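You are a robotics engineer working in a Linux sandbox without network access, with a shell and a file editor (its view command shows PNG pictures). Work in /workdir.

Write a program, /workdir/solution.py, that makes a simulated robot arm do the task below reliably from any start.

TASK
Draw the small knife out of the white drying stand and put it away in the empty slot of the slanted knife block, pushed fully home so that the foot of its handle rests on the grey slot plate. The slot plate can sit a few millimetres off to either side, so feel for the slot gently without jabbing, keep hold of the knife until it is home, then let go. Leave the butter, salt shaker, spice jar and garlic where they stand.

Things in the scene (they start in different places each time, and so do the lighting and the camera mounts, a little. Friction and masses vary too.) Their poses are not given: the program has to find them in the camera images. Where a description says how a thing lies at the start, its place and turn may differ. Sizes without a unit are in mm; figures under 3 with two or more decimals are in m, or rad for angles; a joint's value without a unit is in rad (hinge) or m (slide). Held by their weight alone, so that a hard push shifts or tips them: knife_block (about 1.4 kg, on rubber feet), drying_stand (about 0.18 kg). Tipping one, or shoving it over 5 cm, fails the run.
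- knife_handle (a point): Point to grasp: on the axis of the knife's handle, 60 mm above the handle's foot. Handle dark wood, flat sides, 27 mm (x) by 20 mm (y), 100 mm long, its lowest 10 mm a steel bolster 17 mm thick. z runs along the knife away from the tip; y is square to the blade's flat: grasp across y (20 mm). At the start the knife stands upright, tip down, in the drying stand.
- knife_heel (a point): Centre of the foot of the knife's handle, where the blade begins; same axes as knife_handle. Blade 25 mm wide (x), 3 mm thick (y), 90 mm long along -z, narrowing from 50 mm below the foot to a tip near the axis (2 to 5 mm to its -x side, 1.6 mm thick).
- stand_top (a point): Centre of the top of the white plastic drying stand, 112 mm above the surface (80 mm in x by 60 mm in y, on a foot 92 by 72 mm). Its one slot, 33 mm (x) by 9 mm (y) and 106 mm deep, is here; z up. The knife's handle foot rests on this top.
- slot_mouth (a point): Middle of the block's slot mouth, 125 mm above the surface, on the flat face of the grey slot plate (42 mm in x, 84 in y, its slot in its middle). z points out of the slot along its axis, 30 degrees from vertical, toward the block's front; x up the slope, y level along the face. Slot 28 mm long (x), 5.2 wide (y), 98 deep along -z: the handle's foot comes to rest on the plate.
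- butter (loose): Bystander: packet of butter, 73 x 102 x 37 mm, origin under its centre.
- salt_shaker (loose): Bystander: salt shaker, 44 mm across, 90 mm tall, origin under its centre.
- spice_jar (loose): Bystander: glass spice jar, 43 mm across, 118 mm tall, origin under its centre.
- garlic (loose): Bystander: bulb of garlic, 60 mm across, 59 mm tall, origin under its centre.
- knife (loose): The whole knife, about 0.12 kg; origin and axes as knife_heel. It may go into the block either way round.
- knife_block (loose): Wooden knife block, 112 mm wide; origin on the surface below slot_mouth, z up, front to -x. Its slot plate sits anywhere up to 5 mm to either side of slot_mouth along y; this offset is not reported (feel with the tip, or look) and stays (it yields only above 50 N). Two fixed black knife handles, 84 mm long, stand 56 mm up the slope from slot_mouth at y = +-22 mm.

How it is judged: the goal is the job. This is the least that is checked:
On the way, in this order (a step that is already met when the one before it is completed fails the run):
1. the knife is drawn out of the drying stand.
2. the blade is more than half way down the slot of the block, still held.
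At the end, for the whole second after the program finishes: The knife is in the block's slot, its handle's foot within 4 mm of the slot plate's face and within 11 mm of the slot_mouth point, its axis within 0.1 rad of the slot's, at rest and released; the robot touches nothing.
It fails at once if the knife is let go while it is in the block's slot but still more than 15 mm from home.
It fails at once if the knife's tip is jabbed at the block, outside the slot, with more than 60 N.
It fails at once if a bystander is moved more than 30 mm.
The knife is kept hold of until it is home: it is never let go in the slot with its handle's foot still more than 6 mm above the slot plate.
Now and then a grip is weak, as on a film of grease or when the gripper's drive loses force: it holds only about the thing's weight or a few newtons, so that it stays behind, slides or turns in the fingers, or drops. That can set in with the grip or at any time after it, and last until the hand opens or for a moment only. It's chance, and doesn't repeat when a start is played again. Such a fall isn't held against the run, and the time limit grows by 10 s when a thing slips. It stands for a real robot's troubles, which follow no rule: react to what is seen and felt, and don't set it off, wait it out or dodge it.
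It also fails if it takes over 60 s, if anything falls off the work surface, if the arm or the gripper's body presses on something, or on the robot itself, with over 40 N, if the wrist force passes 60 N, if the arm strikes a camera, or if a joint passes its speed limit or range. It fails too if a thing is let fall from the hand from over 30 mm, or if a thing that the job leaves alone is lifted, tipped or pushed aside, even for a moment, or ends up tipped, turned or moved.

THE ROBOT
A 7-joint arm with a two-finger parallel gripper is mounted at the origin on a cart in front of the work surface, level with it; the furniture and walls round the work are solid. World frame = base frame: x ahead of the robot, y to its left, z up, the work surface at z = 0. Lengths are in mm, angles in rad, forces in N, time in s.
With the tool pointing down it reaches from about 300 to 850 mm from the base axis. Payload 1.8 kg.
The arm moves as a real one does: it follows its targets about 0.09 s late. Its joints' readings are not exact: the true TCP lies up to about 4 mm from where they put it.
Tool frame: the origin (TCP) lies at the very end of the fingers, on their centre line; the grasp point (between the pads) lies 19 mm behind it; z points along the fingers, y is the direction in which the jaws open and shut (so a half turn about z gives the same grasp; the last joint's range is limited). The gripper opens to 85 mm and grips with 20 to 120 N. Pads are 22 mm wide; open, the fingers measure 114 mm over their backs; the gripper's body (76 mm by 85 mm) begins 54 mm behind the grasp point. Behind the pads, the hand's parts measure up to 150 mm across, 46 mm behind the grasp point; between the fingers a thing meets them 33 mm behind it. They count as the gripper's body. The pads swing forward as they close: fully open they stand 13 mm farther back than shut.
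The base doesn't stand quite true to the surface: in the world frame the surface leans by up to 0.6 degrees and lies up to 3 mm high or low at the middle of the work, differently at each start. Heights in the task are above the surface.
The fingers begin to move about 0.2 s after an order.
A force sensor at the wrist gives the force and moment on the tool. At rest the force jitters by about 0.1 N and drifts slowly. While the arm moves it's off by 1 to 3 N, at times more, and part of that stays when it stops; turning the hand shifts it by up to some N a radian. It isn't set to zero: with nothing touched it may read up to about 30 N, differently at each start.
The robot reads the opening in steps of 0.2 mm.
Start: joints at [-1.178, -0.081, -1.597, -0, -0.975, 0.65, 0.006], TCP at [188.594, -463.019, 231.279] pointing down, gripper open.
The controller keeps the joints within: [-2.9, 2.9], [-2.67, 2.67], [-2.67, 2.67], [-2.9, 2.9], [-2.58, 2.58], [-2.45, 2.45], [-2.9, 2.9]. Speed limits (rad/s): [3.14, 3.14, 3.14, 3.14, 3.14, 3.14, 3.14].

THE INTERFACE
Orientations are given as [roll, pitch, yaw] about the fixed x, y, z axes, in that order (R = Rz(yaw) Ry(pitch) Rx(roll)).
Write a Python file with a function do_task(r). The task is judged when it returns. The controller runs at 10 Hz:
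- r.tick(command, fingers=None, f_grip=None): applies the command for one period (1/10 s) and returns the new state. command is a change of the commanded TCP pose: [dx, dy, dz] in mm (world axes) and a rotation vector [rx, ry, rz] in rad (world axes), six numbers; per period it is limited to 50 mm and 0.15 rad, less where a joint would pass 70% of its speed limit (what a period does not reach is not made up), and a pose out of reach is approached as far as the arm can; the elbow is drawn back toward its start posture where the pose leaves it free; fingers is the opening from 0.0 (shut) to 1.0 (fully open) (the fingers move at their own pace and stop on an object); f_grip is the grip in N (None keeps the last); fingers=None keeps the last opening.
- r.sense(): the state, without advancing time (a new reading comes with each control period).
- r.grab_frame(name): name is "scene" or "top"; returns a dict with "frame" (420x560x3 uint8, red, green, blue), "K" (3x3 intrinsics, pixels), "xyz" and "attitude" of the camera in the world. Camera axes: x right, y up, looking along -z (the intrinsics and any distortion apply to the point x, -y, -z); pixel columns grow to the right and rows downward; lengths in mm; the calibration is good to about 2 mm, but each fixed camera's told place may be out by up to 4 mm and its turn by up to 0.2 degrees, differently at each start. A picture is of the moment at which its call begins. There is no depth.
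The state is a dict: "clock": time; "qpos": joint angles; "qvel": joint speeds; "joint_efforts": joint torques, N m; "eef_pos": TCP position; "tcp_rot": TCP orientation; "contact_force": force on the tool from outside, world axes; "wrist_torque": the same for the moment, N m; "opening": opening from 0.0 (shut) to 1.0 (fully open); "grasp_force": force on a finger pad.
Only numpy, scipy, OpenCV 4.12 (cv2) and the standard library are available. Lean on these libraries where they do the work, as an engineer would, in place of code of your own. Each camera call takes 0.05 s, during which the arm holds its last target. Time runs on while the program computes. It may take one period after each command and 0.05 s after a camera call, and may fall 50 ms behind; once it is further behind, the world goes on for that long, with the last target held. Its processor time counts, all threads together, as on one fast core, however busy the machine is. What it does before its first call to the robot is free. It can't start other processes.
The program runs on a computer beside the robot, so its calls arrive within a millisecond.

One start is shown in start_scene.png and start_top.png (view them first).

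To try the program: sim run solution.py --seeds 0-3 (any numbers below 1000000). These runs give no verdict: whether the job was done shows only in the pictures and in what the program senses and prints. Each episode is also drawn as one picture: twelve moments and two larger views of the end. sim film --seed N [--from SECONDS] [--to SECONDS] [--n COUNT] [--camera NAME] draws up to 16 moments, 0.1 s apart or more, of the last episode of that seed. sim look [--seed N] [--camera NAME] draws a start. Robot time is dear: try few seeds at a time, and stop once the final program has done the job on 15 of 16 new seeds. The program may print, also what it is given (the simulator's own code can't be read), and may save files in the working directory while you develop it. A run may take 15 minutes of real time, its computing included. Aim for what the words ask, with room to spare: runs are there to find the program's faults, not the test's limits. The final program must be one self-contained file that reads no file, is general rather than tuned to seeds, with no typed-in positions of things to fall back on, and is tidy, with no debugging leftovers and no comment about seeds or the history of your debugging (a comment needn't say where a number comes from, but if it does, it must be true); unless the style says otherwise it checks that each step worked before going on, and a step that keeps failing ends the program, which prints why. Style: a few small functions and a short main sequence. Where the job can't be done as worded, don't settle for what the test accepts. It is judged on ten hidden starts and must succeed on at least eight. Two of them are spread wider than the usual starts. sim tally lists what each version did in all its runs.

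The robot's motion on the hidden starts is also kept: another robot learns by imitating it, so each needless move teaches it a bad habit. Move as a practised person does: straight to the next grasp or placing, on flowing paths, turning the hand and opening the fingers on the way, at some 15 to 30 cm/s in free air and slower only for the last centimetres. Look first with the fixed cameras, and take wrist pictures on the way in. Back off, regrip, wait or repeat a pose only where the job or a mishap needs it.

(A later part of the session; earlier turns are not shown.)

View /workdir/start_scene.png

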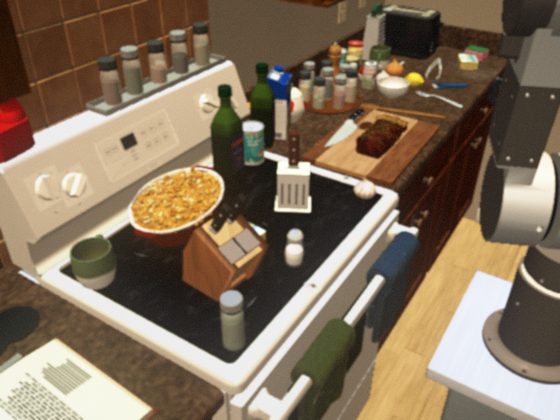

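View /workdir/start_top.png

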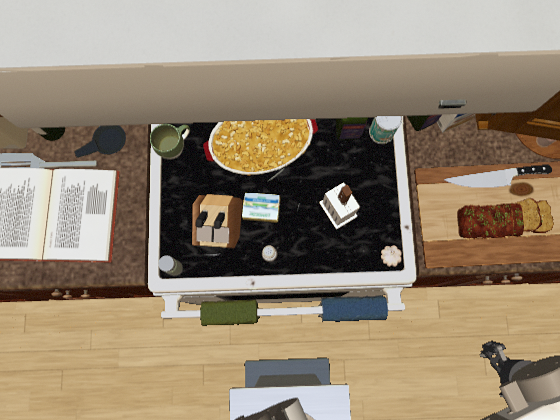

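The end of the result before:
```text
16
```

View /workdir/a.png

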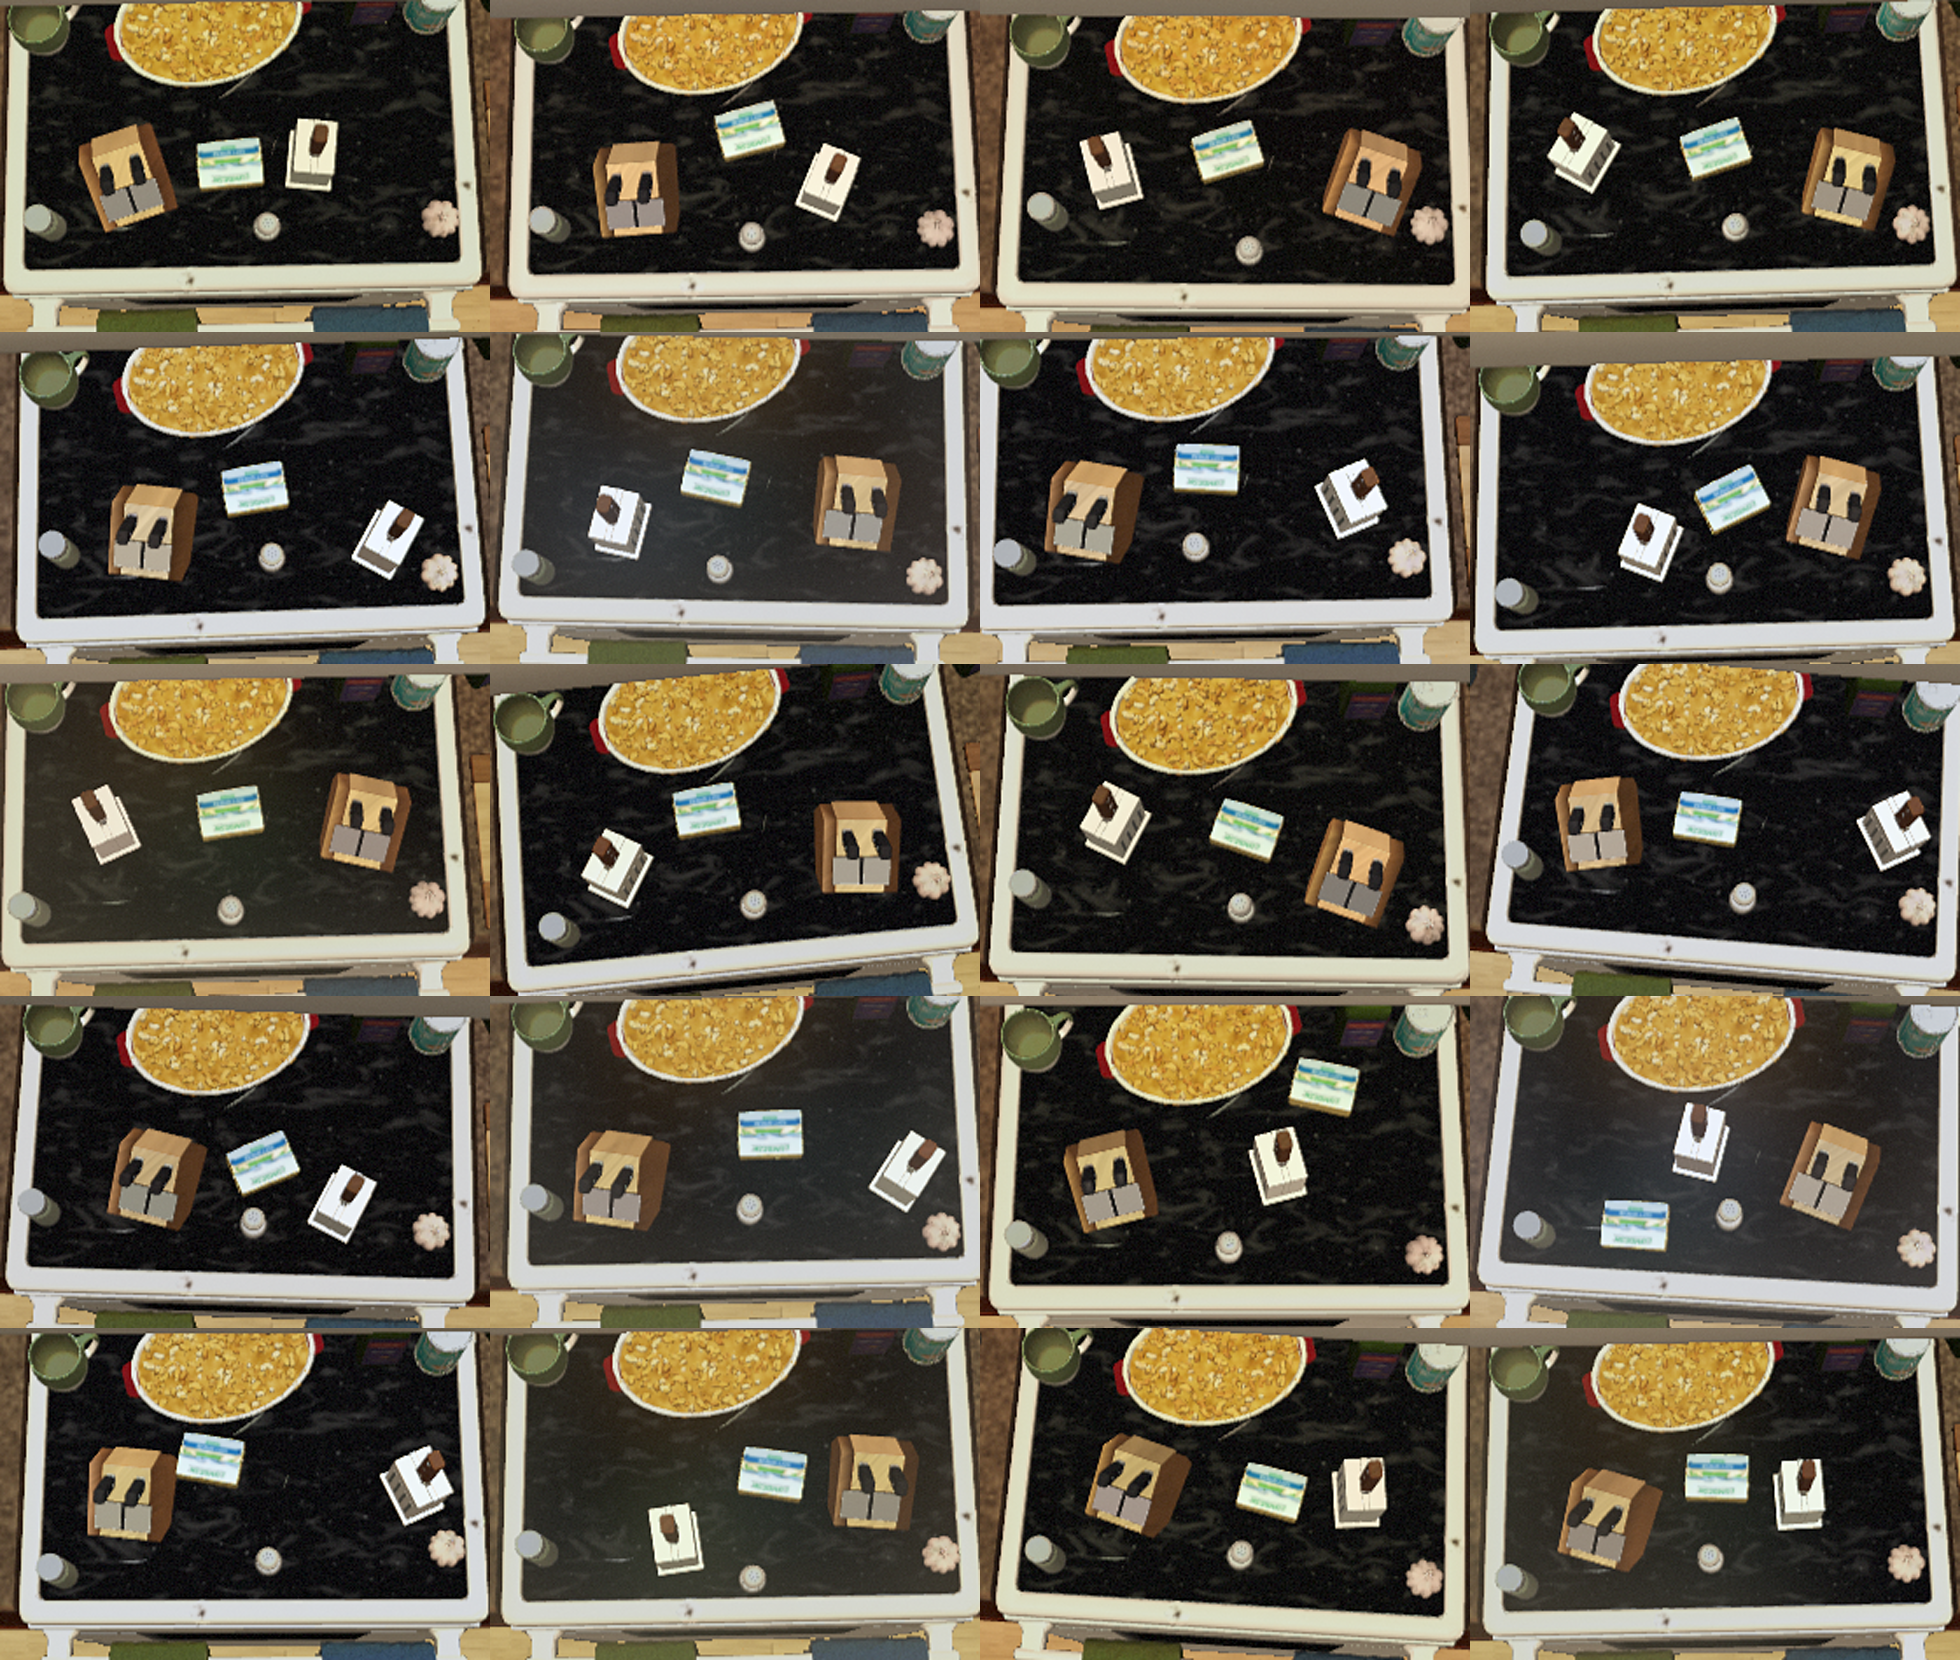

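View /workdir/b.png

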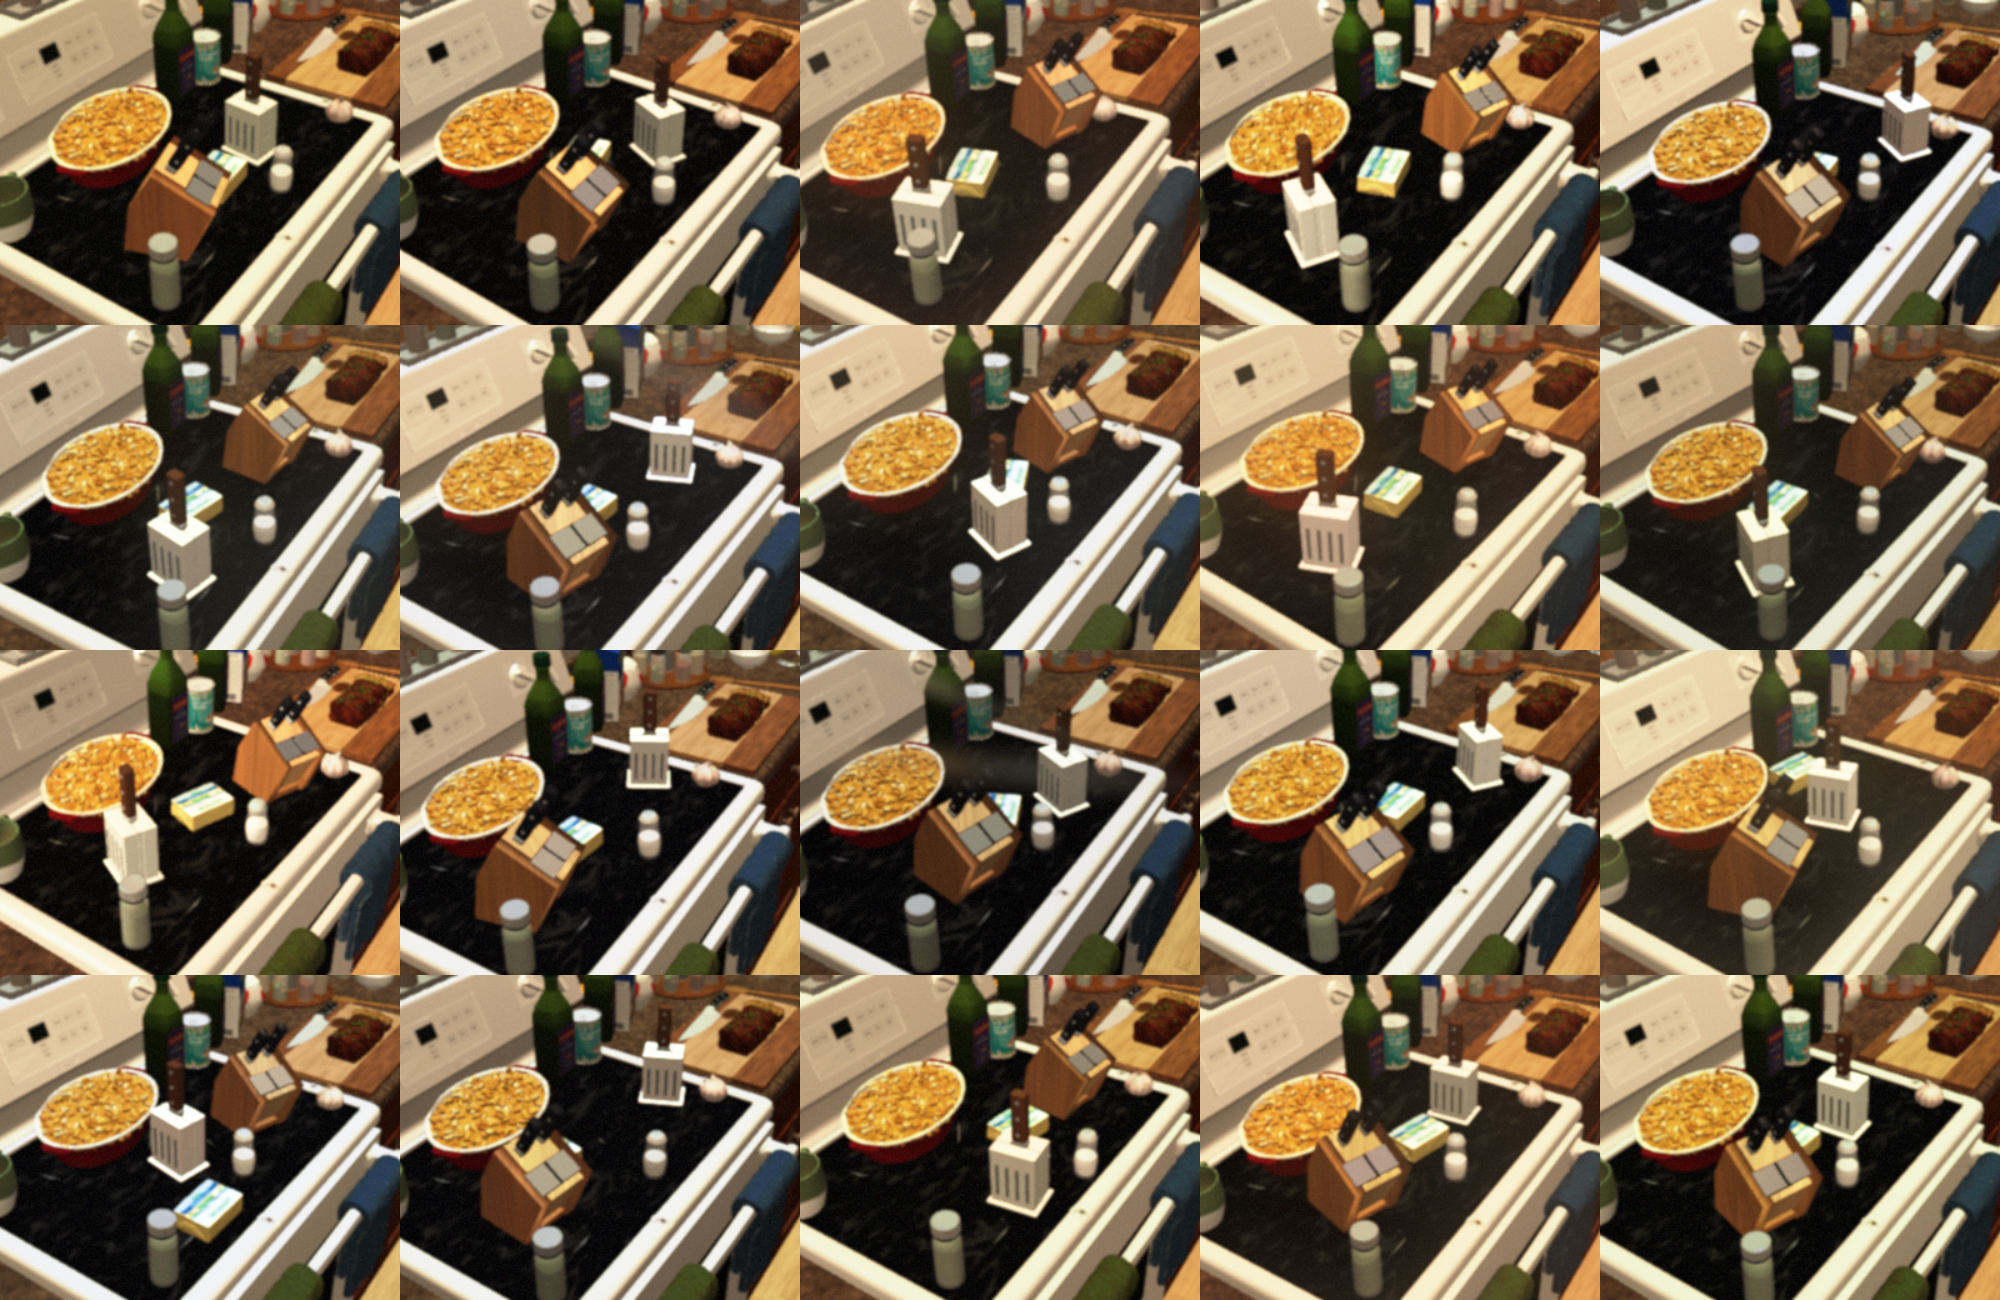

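```bash
cd /workdir; cat > vis.py <<'E'
import cv2, numpy as np
from scipy.spatial.transform import Rotation as Rot
from scipy.ndimage import map_coordinates
cv2.setNumThreads(1)
SLANT=np.radians(30)
def pose(p=(0,0,0),rpy=(0,0,0)):
    T=np.eye(4);T[:3,:3]=Rot.from_euler('xyz',rpy).as_matrix();T[:3,3]=p;return T
def apply(T,p): return np.asarray(p,float)@T[:3,:3].T+T[:3,3]
class View:
    def __init__(s,shot):
        s.img=shot['frame'].astype(np.float32); s.eye=np.asarray(shot['xyz'],float)
        s.M=shot['K']@np.diag([1,-1,-1])@Rot.from_euler('xyz',shot['attitude']).as_matrix().T
    def project(s,p):
        q=(p-s.eye)@s.M.T
        return q[...,:2]/q[...,2:]
    def sample(s,uv):
        uv=uv.astype(np.float32)
        return cv2.remap(s.img,uv[...,0],uv[...,1],cv2.INTER_LINEAR,borderMode=cv2.BORDER_REPLICATE)
CELL=3.
GRID=np.stack(np.meshgrid(np.arange(330,780,CELL),np.arange(-420,420,CELL),indexing='ij'),-1)
def plan(view,z):
    img=view.sample(view.project(np.dstack([GRID,np.full(GRID.shape[:2],z)])))
    dark,white=np.percentile(img[::2,::2],[10,97],axis=(0,1))
    return ((img-dark)/(white-dark)).astype(np.float32)
def search(parts,yaws):
    u,v=np.meshgrid(*[np.arange(-28,29)*CELL]*2,indexing='ij')
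    best=(-9,)
    for yaw in yaws:
        x,y=u*np.cos(yaw)+v*np.sin(yaw),v*np.cos(yaw)-u*np.sin(yaw)
        sc=0
        for mask,region in parts:
            k=region(x,abs(y)).astype(np.float32)
            sc=sc+cv2.filter2D(mask.astype(np.float32),-1,k/k.sum(),borderType=cv2.BORDER_CONSTANT)/len(parts)
        i=np.unravel_index(sc.argmax(),sc.shape)
        if sc[i]>best[0]: best=(sc[i],GRID[i],yaw)
    return best
def coarse(top):
    im=plan(top,118.); v=im.max(2); sat=(v-im.min(2))/np.maximum(v,.05)
    white=(im.min(2)>.8); grey=(sat<.25)&(v>.3)&(v<.9); wood=(im[...,0]-im[...,2]>.3*v)&(v>.2)
    brown=(im[...,0]-im[...,2]>.05)&(v<.6)
    st=search([(white,lambda x,y:(abs(x)<39)&(y<29)&(np.hypot(x,y)>15)),
               (brown,lambda x,y:(np.hypot(x-10,y)<14)),
               (~white,lambda x,y:(abs(x)<52)&(y<42)&((abs(x)>41)|(y>31)))],np.radians(np.arange(-90,90,10)))
    bl=search([(grey,lambda x,y:(abs(x)<17)&(y<41)),
               (wood,lambda x,y:((x>20)&(x<70)&(y<50))|((x<-20)&(x>-27)&(y<40))),
               (~grey,lambda x,y:(abs(x)<30)&(y<54)&((abs(x)>19)|(y>43)))],np.radians(np.arange(-80,81,8)))
    return st,bl
E
cat > t.py <<'E'
from vis import *
import pickle,time
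T=[];P=[]
for k in range(20):
    d=pickle.load(open('data/%03d.pkl'%k,'rb')); top=View(d['top'][0]); sc=View(d['scene'][0])
    t=time.time(); st,bl=coarse(top); print(k,st,bl,time.time()-t)
    if k in (0,2,5,6,9,17):
      row=[]
      for v in (top,sc):
        for c in (st,bl):
          uv=v.project(np.r_[c[1],125]).astype(int); row.append(cv2.resize(v.img[uv[1]-40:uv[1]+40,uv[0]-40:uv[0]+40],None,fx=6,fy=6,interpolation=cv2.INTER_NEAREST))
      T.append(np.hstack(row))
cv2.imwrite('a.png',np.vstack(T[:4])[...,::-1])
E
python3 t.py
```

View /workdir/a.png

```text
0 (np.float32(0.8644775), array([612., -99.]), np.float64(0.0)) (np.float32(0.8747992), array([537., 174.]), np.float64(0.2792526803190927)) 0.26756882667541504
1 (np.float32(0.86600804), array([ 582., -126.]), np.float64(-0.5235987755982988)) (np.float32(0.8564457), array([525., 162.]), np.float64(0.0)) 0.26614880561828613
2 (np.float32(0.8440579), array([621., 207.]), np.float64(0.17453292519943295)) (np.float32(0.85187984), array([ 558., -183.]), np.float64(-0.2792526803190927)) 0.2640218734741211
3 (np.float32(0.83391976), array([639., 225.]), np.float64(-0.3490658503988659)) (np.float32(0.8838935), array([ 540., -174.]), np.float64(-0.2792526803190927)) 0.2631368637084961
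4 (np.float32(0.8467083), array([ 546., -210.]), np.float64(-0.5235987755982988)) (np.float32(0.8409265), array([525., 165.]), np.float64(-0.13962634015954636)) 0.2627904415130615
5 (np.float32(0.7587131), array([ 738., -345.]), np.float64(-1.5707963267948966)) (np.float32(0.8493654), array([ 552., -168.]), np.float64(-0.13962634015954636)) 0.2626802921295166
6 (np.float32(0.81815916), array([ 597., -210.]), np.float64(0.0)) (np.float32(0.85054827), array([537., 195.]), np.float64(-0.13962634015954636)) 0.26455092430114746
7 (np.float32(0.86368835), array([570., 111.]), np.float64(-0.3490658503988659)) (np.float32(0.8649466), array([ 573., -153.]), np.float64(-0.2792526803190927)) 0.27300453186035156
8 (np.float32(0.83905846), array([630., 210.]), np.float64(0.5235987755982988)) (np.float32(0.8614471), array([ 576., -177.]), np.float64(-0.2792526803190927)) 0.2729177474975586
9 (np.float32(0.8436855), array([582., 195.]), np.float64(-0.3490658503988659)) (np.float32(0.86462593), array([ 528., -177.]), np.float64(-0.13962634015954636)) 0.2616288661956787
10 (np.float32(0.853822), array([639., 192.]), np.float64(-0.3490658503988659)) (np.float32(0.86222625), array([ 522., -162.]), np.float64(-0.2792526803190927)) 0.26015520095825195
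11 (np.float32(0.82915425), array([ 642., -252.]), np.float64(0.3490658503988659)) (np.float32(0.854925), array([567., 204.]), np.float64(0.13962634015954636)) 0.2597312927246094
12 (np.float32(0.85000443), array([ 555., -144.]), np.float64(-0.5235987755982988)) (np.float32(0.84707546), array([540., 153.]), np.float64(-0.2792526803190927)) 0.2661762237548828
13 (np.float32(0.8448676), array([ 585., -243.]), np.float64(-0.5235987755982988)) (np.float32(0.85962033), array([534., 204.]), np.float64(-0.13962634015954636)) 0.2778017520904541
14 (np.float32(0.87623405), array([624., -66.]), np.float64(0.17453292519943295)) (np.float32(0.846725), array([555., 183.]), np.float64(0.2792526803190927)) 0.27393269538879395
15 (np.float32(0.84426343), array([645.,  48.]), np.float64(-0.17453292519943295)) (np.float32(0.8605312), array([ 561., -135.]), np.float64(-0.2792526803190927)) 0.27159547805786133
16 (np.float32(0.82888865), array([ 621., -255.]), np.float64(0.3490658503988659)) (np.float32(0.85953104), array([558., 201.]), np.float64(-0.13962634015954636)) 0.2693750858306885
17 (np.float32(0.8690853), array([531., 111.]), np.float64(0.17453292519943295)) (np.float32(0.8496065), array([ 564., -177.]), np.float64(0.0)) 0.27057743072509766
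18 (np.float32(0.86562276), array([ 627., -183.]), np.float64(0.0)) (np.float32(0.8595545), array([576., 183.]), np.float64(-0.2792526803190927)) 0.2733430862426758
19 (np.float32(0.8746489), array([ 618., -123.]), np.float64(0.0)) (np.float32(0.8641249), array([540., 192.]), np.float64(-0.2792526803190927)) 0.2702457904815674
[ WARN:0@5.613] global loadsave.cpp:1063 imwrite_ Unsupported depth image for selected encoder is fallbacked to CV_8U.
```

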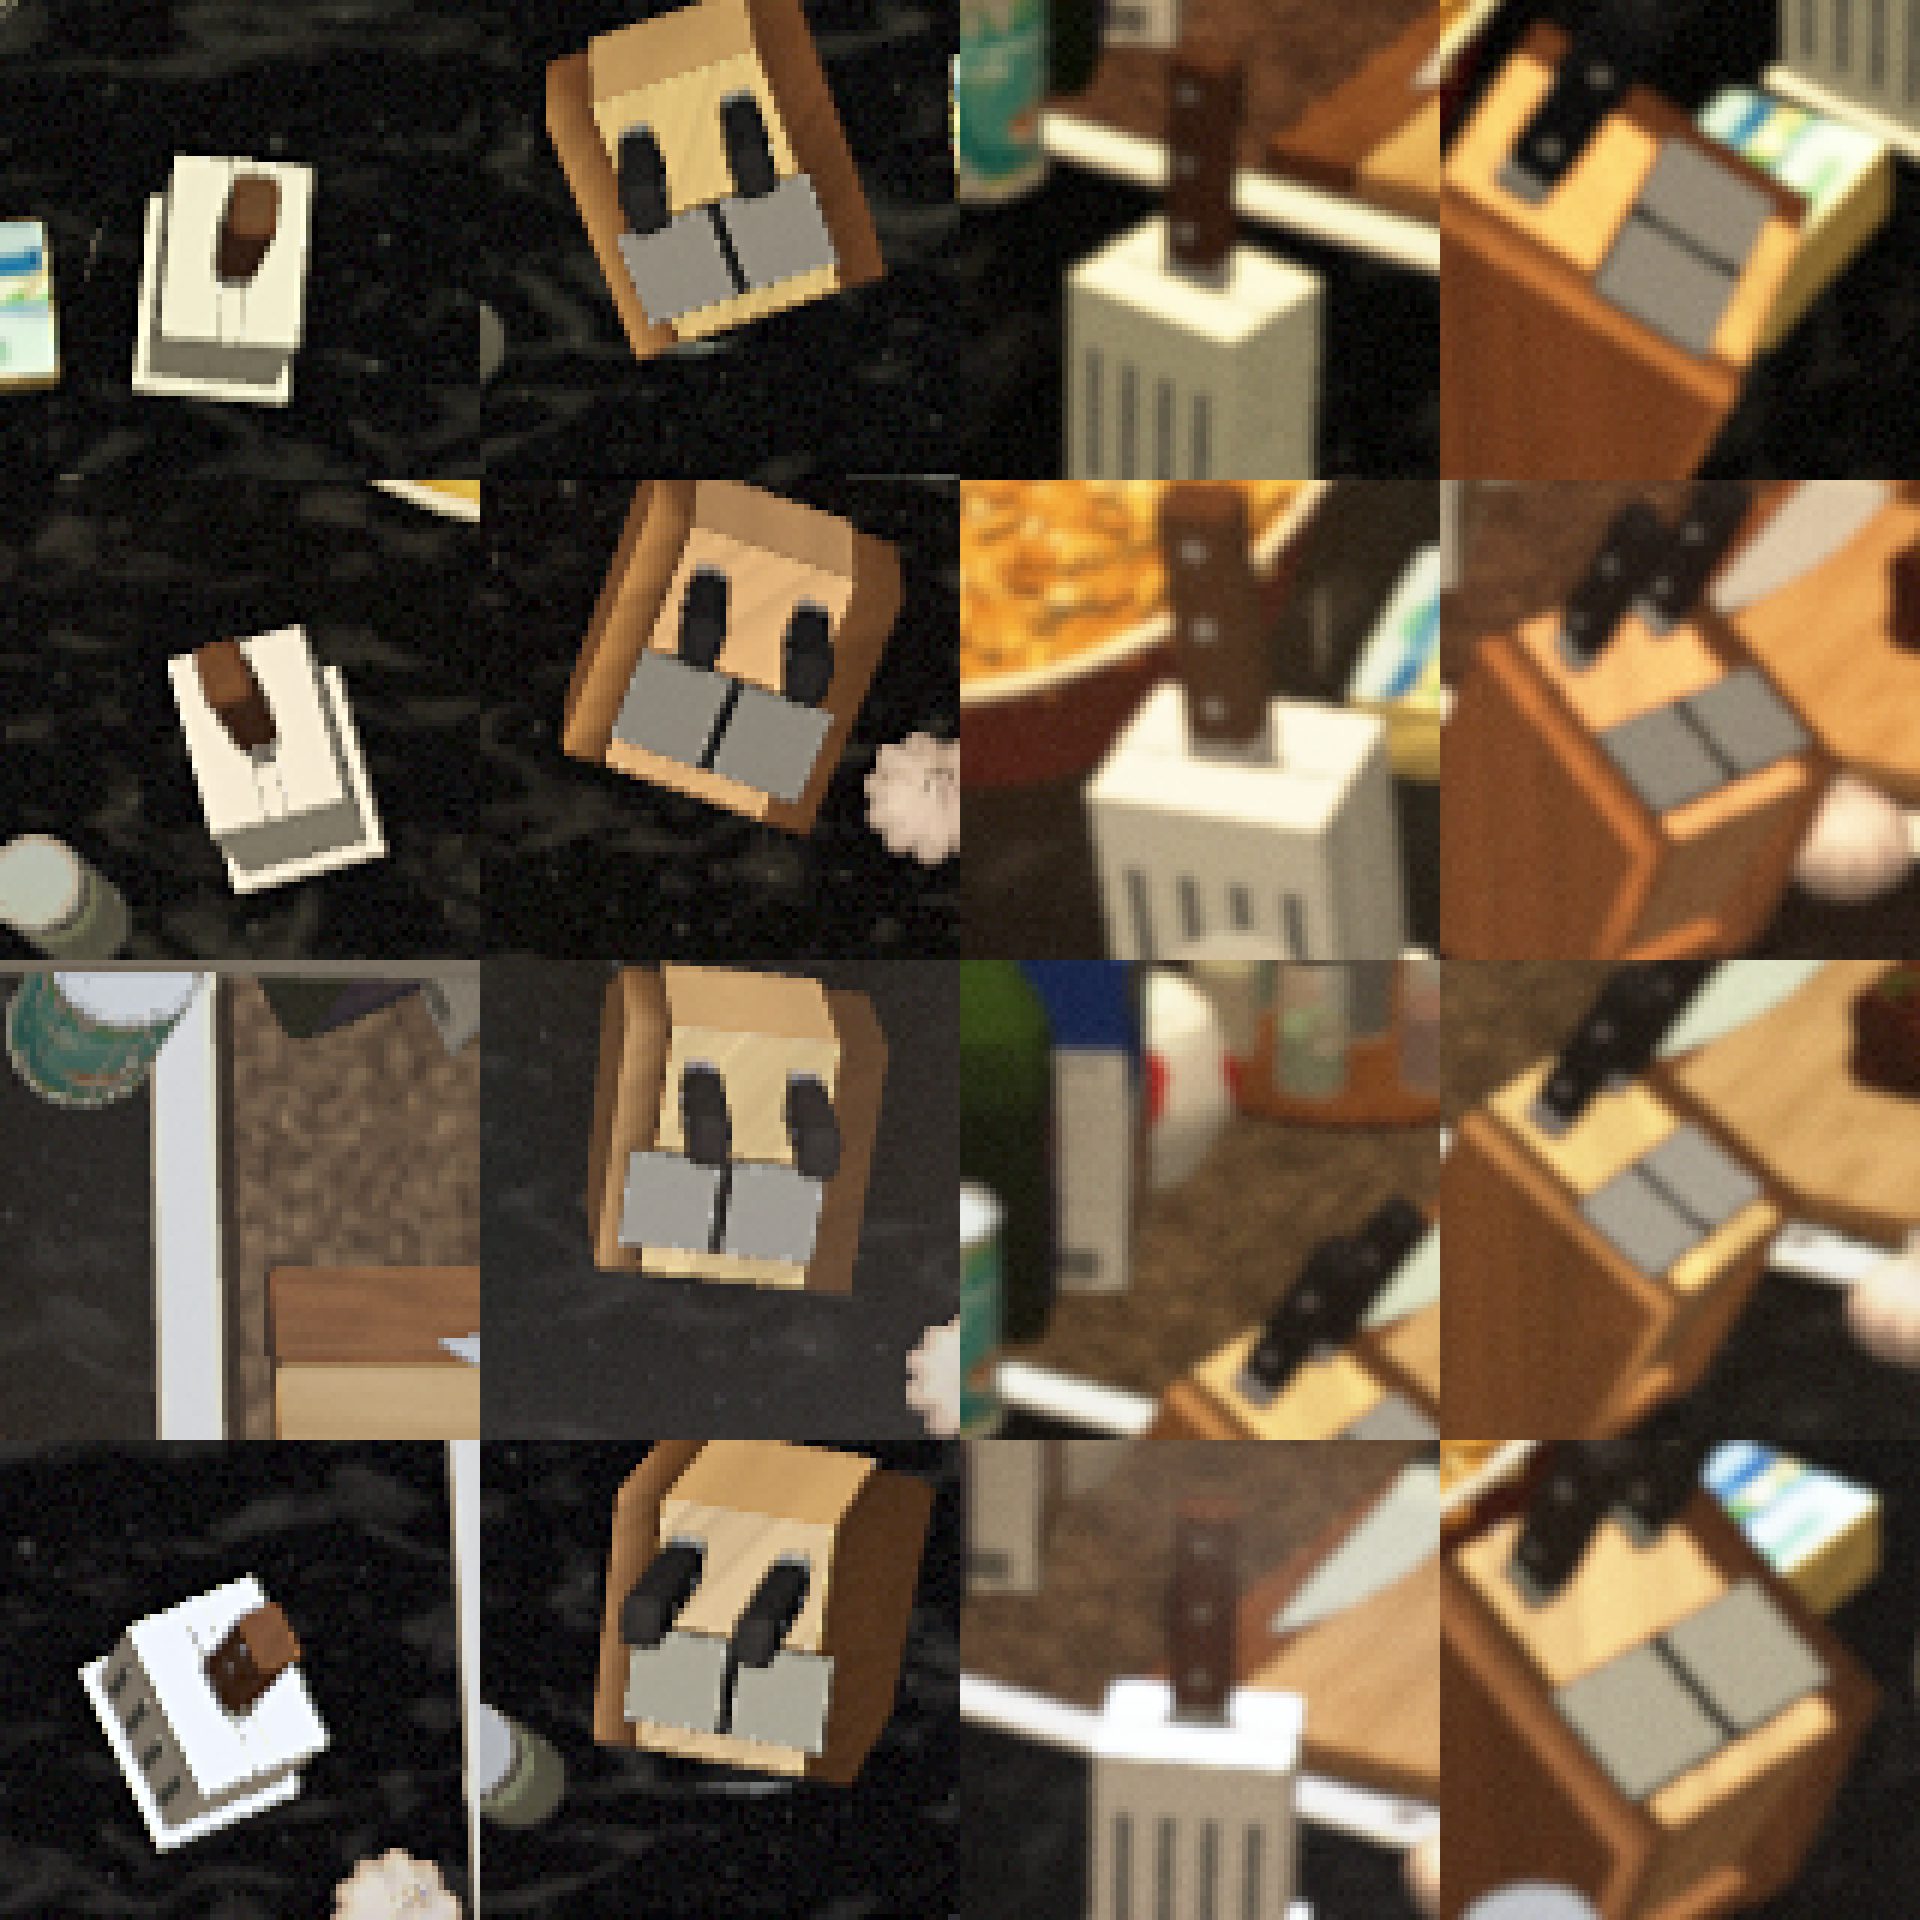

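```bash
cd /workdir; cat >> vis.py <<'E'

from scipy.optimize import minimize
def colours(top,z):
    im=plan(top,z); v=im.max(2); lo=im.min(2); warm=im[...,0]-im[...,2]
    return dict(white=lo>.75, grey=(v-lo<.25*v)&(v>.3)&(v<.9), wood=(warm>.3*v)&(v>.2), brown=(warm>.25*v)&(warm>.05)&(v<.6))
def coarse(top):
    c=colours(top,112.); h=colours(top,195.); f=colours(top,5.)
    st=search([(c['white']|c['brown'],lambda x,y:(abs(x)<39)&(y<29)&((abs(x)>30)|(y>20))),
               (c['white'],lambda x,y:(abs(x)<39)&(y<29)),
               (h['brown'],lambda x,y:(abs(x)<12)&(y<9)),
               (~c['white'],lambda x,y:(abs(x)<48)&(y<38)&((abs(x)>41)|(y>31)))],np.radians(np.arange(-90,90,10)))
    c=colours(top,125.)
    bl=search([(c['grey'],lambda x,y:(abs(x)<17)&(y<41)),
               (c['wood'],lambda x,y:((x>20)&(x<70)&(y<50))|((x<-20)&(x>-27)&(y<40))),
               (~c['grey'],lambda x,y:(abs(x)<30)&(y<54)&((abs(x)>19)|(y>43)))],np.radians(np.arange(-80,81,8)))
    return st,bl
def box(x,y,z): return np.array([x,y,z],float).T
def box_edges(b):
    c=np.array([[b[i>>2,0],b[i>>1&1,1],b[i&1,2]] for i in range(8)])
    return [(c[i],c[i|k]) for i in range(8) for k in (1,2,4) if not i&k]
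def outline(edges,solids,T,view,step=3.):
    P,D=[],[]
    for a,b in edges:
        a,b=np.array(a,float),np.array(b,float)
        n=int(np.linalg.norm(b-a)/step)
        if n>2: P.append(np.linspace(a,b,n)[1:-1]); D.append(np.tile((b-a)/np.linalg.norm(b-a),(n-2,1)))
    P,D=np.vstack(P),np.vstack(D)
    ray=apply(np.linalg.inv(T),view.eye)-P
    seen=np.ones(len(P),bool)
    for b in solids:
        t=((b+[[.05],[-.05]])[:,None]-P)/ray
        seen&=np.maximum(t.min(0).max(1),0)>t.max(0).min(1)
    P,D=P[seen],D[seen]
    d=view.project(apply(T,P+D))-view.project(apply(T,P))
    L=np.linalg.norm(d,axis=1,keepdims=True)
    return P,d[:,::-1]*[1,-1]/L, L[:,0]/L.max()
def strength(view,T,o,w):
    P,N,W=o
    uv=view.project(apply(T,P))
    s=view.sample(np.stack([uv+w*N,uv-w*N]))
    return np.sqrt(np.linalg.norm(s[0]-s[1],axis=1)+10)@W/W.sum()
def fit(views,edges,solids,place,x0,scale):
    x=np.array(x0,float)
    for w,k in ((1.6,1),(.7,.3)):
        os=[outline(edges,solids,place(x),v) for v in views]
        res=minimize(lambda x:-sum(strength(v,place(x),o,w) for v,o in zip(views,os)),x,method='Nelder-Mead',
                     options=dict(initial_simplex=np.vstack([x,x+k*np.diag(scale)]),xatol=.05,fatol=.002))
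        x=res.x
    return x,-res.fun,res.nfev
STAND=[box((-40,40),(-30,30),(-106,0)),box((-46,46),(-36,36),(-112,-106))]
HANDLE=box((-13.5,13.5),(-10,10),(0,100))
STAND_E=box_edges(STAND[0])+[e for e in box_edges(STAND[1]) if e[0][2]==e[1][2]==-106]
PLATE_E=[((-21,-42,0),(-21,42,0)),((21,-42,0),(21,42,0))]+[((-21,y,0),(21,y,0)) for y in (-42,-2.6,2.6,42)]
BLACK=[box((42,70),(y-10,y+10),(0,86)) for y in (-22,22)]
E
cat > t.py <<'E'
from vis import *
import pickle,time
np.set_printoptions(precision=2,suppress=True,linewidth=200)
T=[];P=[]
for k in range(20):
    d=pickle.load(open('data/%03d.pkl'%k,'rb')); top=View(d['top'][0]); sc=View(d['scene'][0])
    st,bl=coarse(top); t=time.time()
    ps=lambda x:pose((x[0],x[1],112),(0,0,x[2]/50)); pb=lambda x:pose((x[0],x[1],125),(0,-SLANT,x[2]/50))
    row=[];out=[]
    for c,pl,E,S in ((st,ps,STAND_E,STAND+[HANDLE]),(bl,pb,PLATE_E,BLACK)):
        a=fit([top],E,S,pl,[*c[1],c[2]*50],[3,3,5]); b=fit([sc],E,S,pl,a[0],[4,4,2])
        out.append('%.2f c%s top%s %.1f  d%s %.1f'%(c[0],a[0]-[*c[1],c[2]*50],a[0],a[1],b[0]-a[0],b[1]))
        for v,x in ((top,a[0]),(sc,b[0])):
            uv=v.project(pl(x)[:3,3]).astype(int); im=cv2.resize(v.img[uv[1]-32:uv[1]+48,uv[0]-40:uv[0]+40],None,fx=3,fy=3,interpolation=cv2.INTER_CUBIC)
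            for q in (v.project(apply(pl(x),outline(E,S,pl(x),v)[0]))-uv+[40.5,32.5])*3:
                if 0<=min(q) and max(q)<240: im[int(q[1]),int(q[0])]=(255,0,0)
            row.append(im)
    print(k,*out,'%.2f'%(time.time()-t))
    T.append(np.hstack(row))
cv2.imwrite('a.png',np.hstack([np.vstack(T[:8]),np.vstack(T[8:16])])[...,::-1].clip(0,255).astype('u1'))
E
python3 t.py
```

View /workdir/a.png

```text
0 0.88 c[ 0.42 -0.64 -5.54] top[612.42 -96.64  -5.54] 15.5  d[1.98 2.29 1.38] 9.3 0.87 c[1.3  0.97 1.71] top[535.3  171.97  15.67] 10.6  d[ 3.33 -0.5  -0.67] 8.3 0.03
1 0.88 c[ 0.16  0.47 -2.82] top[ 582.16 -128.53  -20.27] 14.9  d[ 1.07  5.87 -0.68] 9.3 0.86 c[-0.83  0.42  3.16] top[524.17 162.42   3.16] 11.1  d[ 0.76  5.21 -0.76] 9.0 0.03
2 0.87 c[ 1.06  1.2  -3.67] top[622.06 205.2   13.78] 15.2  d[-7.77 -2.37  0.65] 9.2 0.85 c[-1.04  1.25 -3.08] top[ 556.96 -181.75  -17.04] 10.7  d[-11.38   2.76   0.97] 8.3 0.03
3 0.92 c[-1.01 -0.03 -0.34] top[640.99 221.97 -26.52] 15.1  d[-9.2   7.3  -0.65] 9.6 0.87 c[-2.01 -1.19 -0.51] top[ 537.99 -172.19  -14.47] 10.9  d[-11.27  17.04  -0.58] 8.3 0.03
4 0.88 c[-1.03  0.67 -1.21] top[ 547.97 -209.33  -27.39] 15.2  d[ 1.09  7.15 -2.51] 9.5 0.83 c[-0.98  0.72 -0.17] top[524.02 165.72  -7.15] 11.1  d[ 1.11 -0.8  -1.07] 9.0 0.03
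5 0.91 c[-0.49 -0.04 -1.42] top[563.51 188.96 -10.14] 14.6  d[ 7.63 -0.21  1.1 ] 8.9 0.86 c[-0.06  1.16  2.04] top[ 551.94 -166.84   -4.95] 10.4  d[ 5.77 -1.54 -0.06] 7.9 0.03
6 0.90 c[-0.59 -0.43  1.87] top[ 599.41 -204.43   19.32] 15.4  d[-6.79  9.04  0.73] 10.1 0.86 c[ 0.43 -0.73 -2.56] top[534.43 194.27  -9.54] 10.9  d[-1.35 -0.34  0.33] 8.9 0.03
7 0.91 c[ 0.88  0.96 -2.24] top[570.88 108.96 -19.69] 15.8  d[ 3.03 -6.03 -0.52] 9.2 0.86 c[ 0.29 -0.01 -0.94] top[ 570.29 -153.01  -14.91] 11.0  d[ 3.66 -9.78 -0.78] 8.0 0.03
8 0.87 c[ 0.56  2.38 -5.95] top[630.56 212.38  20.23] 13.9  d[ 0.55 -2.06  0.55] 8.9 0.87 c[-1.29 -0.08  1.85] top[ 574.71 -177.08  -12.11] 10.5  d[-2.67  0.31 -0.17] 8.0 0.03
9 0.90 c[-1.9  -1.33 -0.96] top[583.1  190.67 -27.14] 15.4  d[ 1.44 -1.67 -0.42] 9.0 0.87 c[0.73 1.32 3.5 ] top[ 528.73 -175.68   -3.48] 11.2  d[-0.36 -4.17 -1.02] 8.1 0.03
10 0.90 c[1.56 0.29 4.04] top[640.56 189.29 -22.14] 14.9  d[-2.57  7.27  1.27] 8.9 0.87 c[-0.77 -0.52 -2.45] top[ 521.23 -162.52  -16.41] 10.4  d[-0.88  6.8   0.39] 8.1 0.03
11 0.91 c[ 0.62  1.51 -0.76] top[ 642.62 -247.49   25.42] 15.4  d[-11.49  12.66   2.07] 10.5 0.85 c[ 0.61 -0.2   2.98] top[564.61 203.8    9.96] 11.2  d[-6.88  3.6  -0.35] 8.5 0.03
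12 0.89 c[ 1.85 -1.47  3.22] top[ 556.85 -145.47  -22.96] 15.2  d[-1.72 -0.14 -3.26] 8.7 0.86 c[1.18 1.66 2.89] top[538.18 151.66 -11.08] 10.5  d[-3.21 -2.45  0.22] 8.3 0.03
13 0.87 c[ 1.11 -1.28  5.17] top[ 586.11 -241.28  -29.74] 14.5  d[-11.32   4.68  -1.14] 9.3 0.85 c[ 0.8   1.52 -1.13] top[531.8  202.52  -8.11] 10.4  d[-8.77 -3.79 -0.29] 8.7 0.03
14 0.89 c[ 2.34 -0.26  4.32] top[626.34 -63.26  13.05] 15.1  d[-0.11  4.04 -0.33] 9.3 0.85 c[ 0.23  0.98 -1.36] top[552.23 180.98  12.61] 11.2  d[ 2.6  -0.67 -0.38] 8.1 0.03
15 0.89 c[-0.53  0.18 -0.28] top[647.47  48.18  -9.01] 14.4  d[-10.28   4.02   0.03] 9.5 0.86 c[-0.93 -0.66 -1.93] top[ 560.07 -132.66  -15.89] 10.3  d[-8.1   5.43 -0.25] 8.3 0.03
16 0.91 c[-0.16 -1.22 -4.75] top[ 620.84 -253.22   21.43] 15.3  d[2.61 5.62 0.12] 9.3 0.86 c[-0.94  1.47  2.03] top[557.06 199.47  -4.95] 10.9  d[-1.72  9.45 -0.16] 8.7 0.03
17 0.88 c[ 1.14  2.12 -2.13] top[532.14 110.12   6.6 ] 14.7  d[6.98 0.38 0.63] 9.7 0.86 c[-0.42 -1.14 -4.93] top[ 563.58 -178.14   -4.93] 10.0  d[ 5.57  2.45 -0.49] 7.9 0.03
18 0.90 c[ 1.83 -1.    4.27] top[ 631.83 -181.      4.27] 14.7  d[-6.76  1.57  0.39] 9.1 0.85 c[-1.3  -1.05 -1.05] top[574.7  181.95 -15.01] 10.6  d[-4.56 -3.11 -0.32] 8.4 0.03
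19 0.92 c[2.36 0.52 2.22] top[ 620.36 -119.48    2.22] 15.2  d[-4.15 -0.79  2.28] 9.6 0.86 c[-1.71 -1.4  -1.32] top[538.29 190.6  -15.28] 9.7  d[-4.7  -2.98  0.58] 8.6 0.03
```

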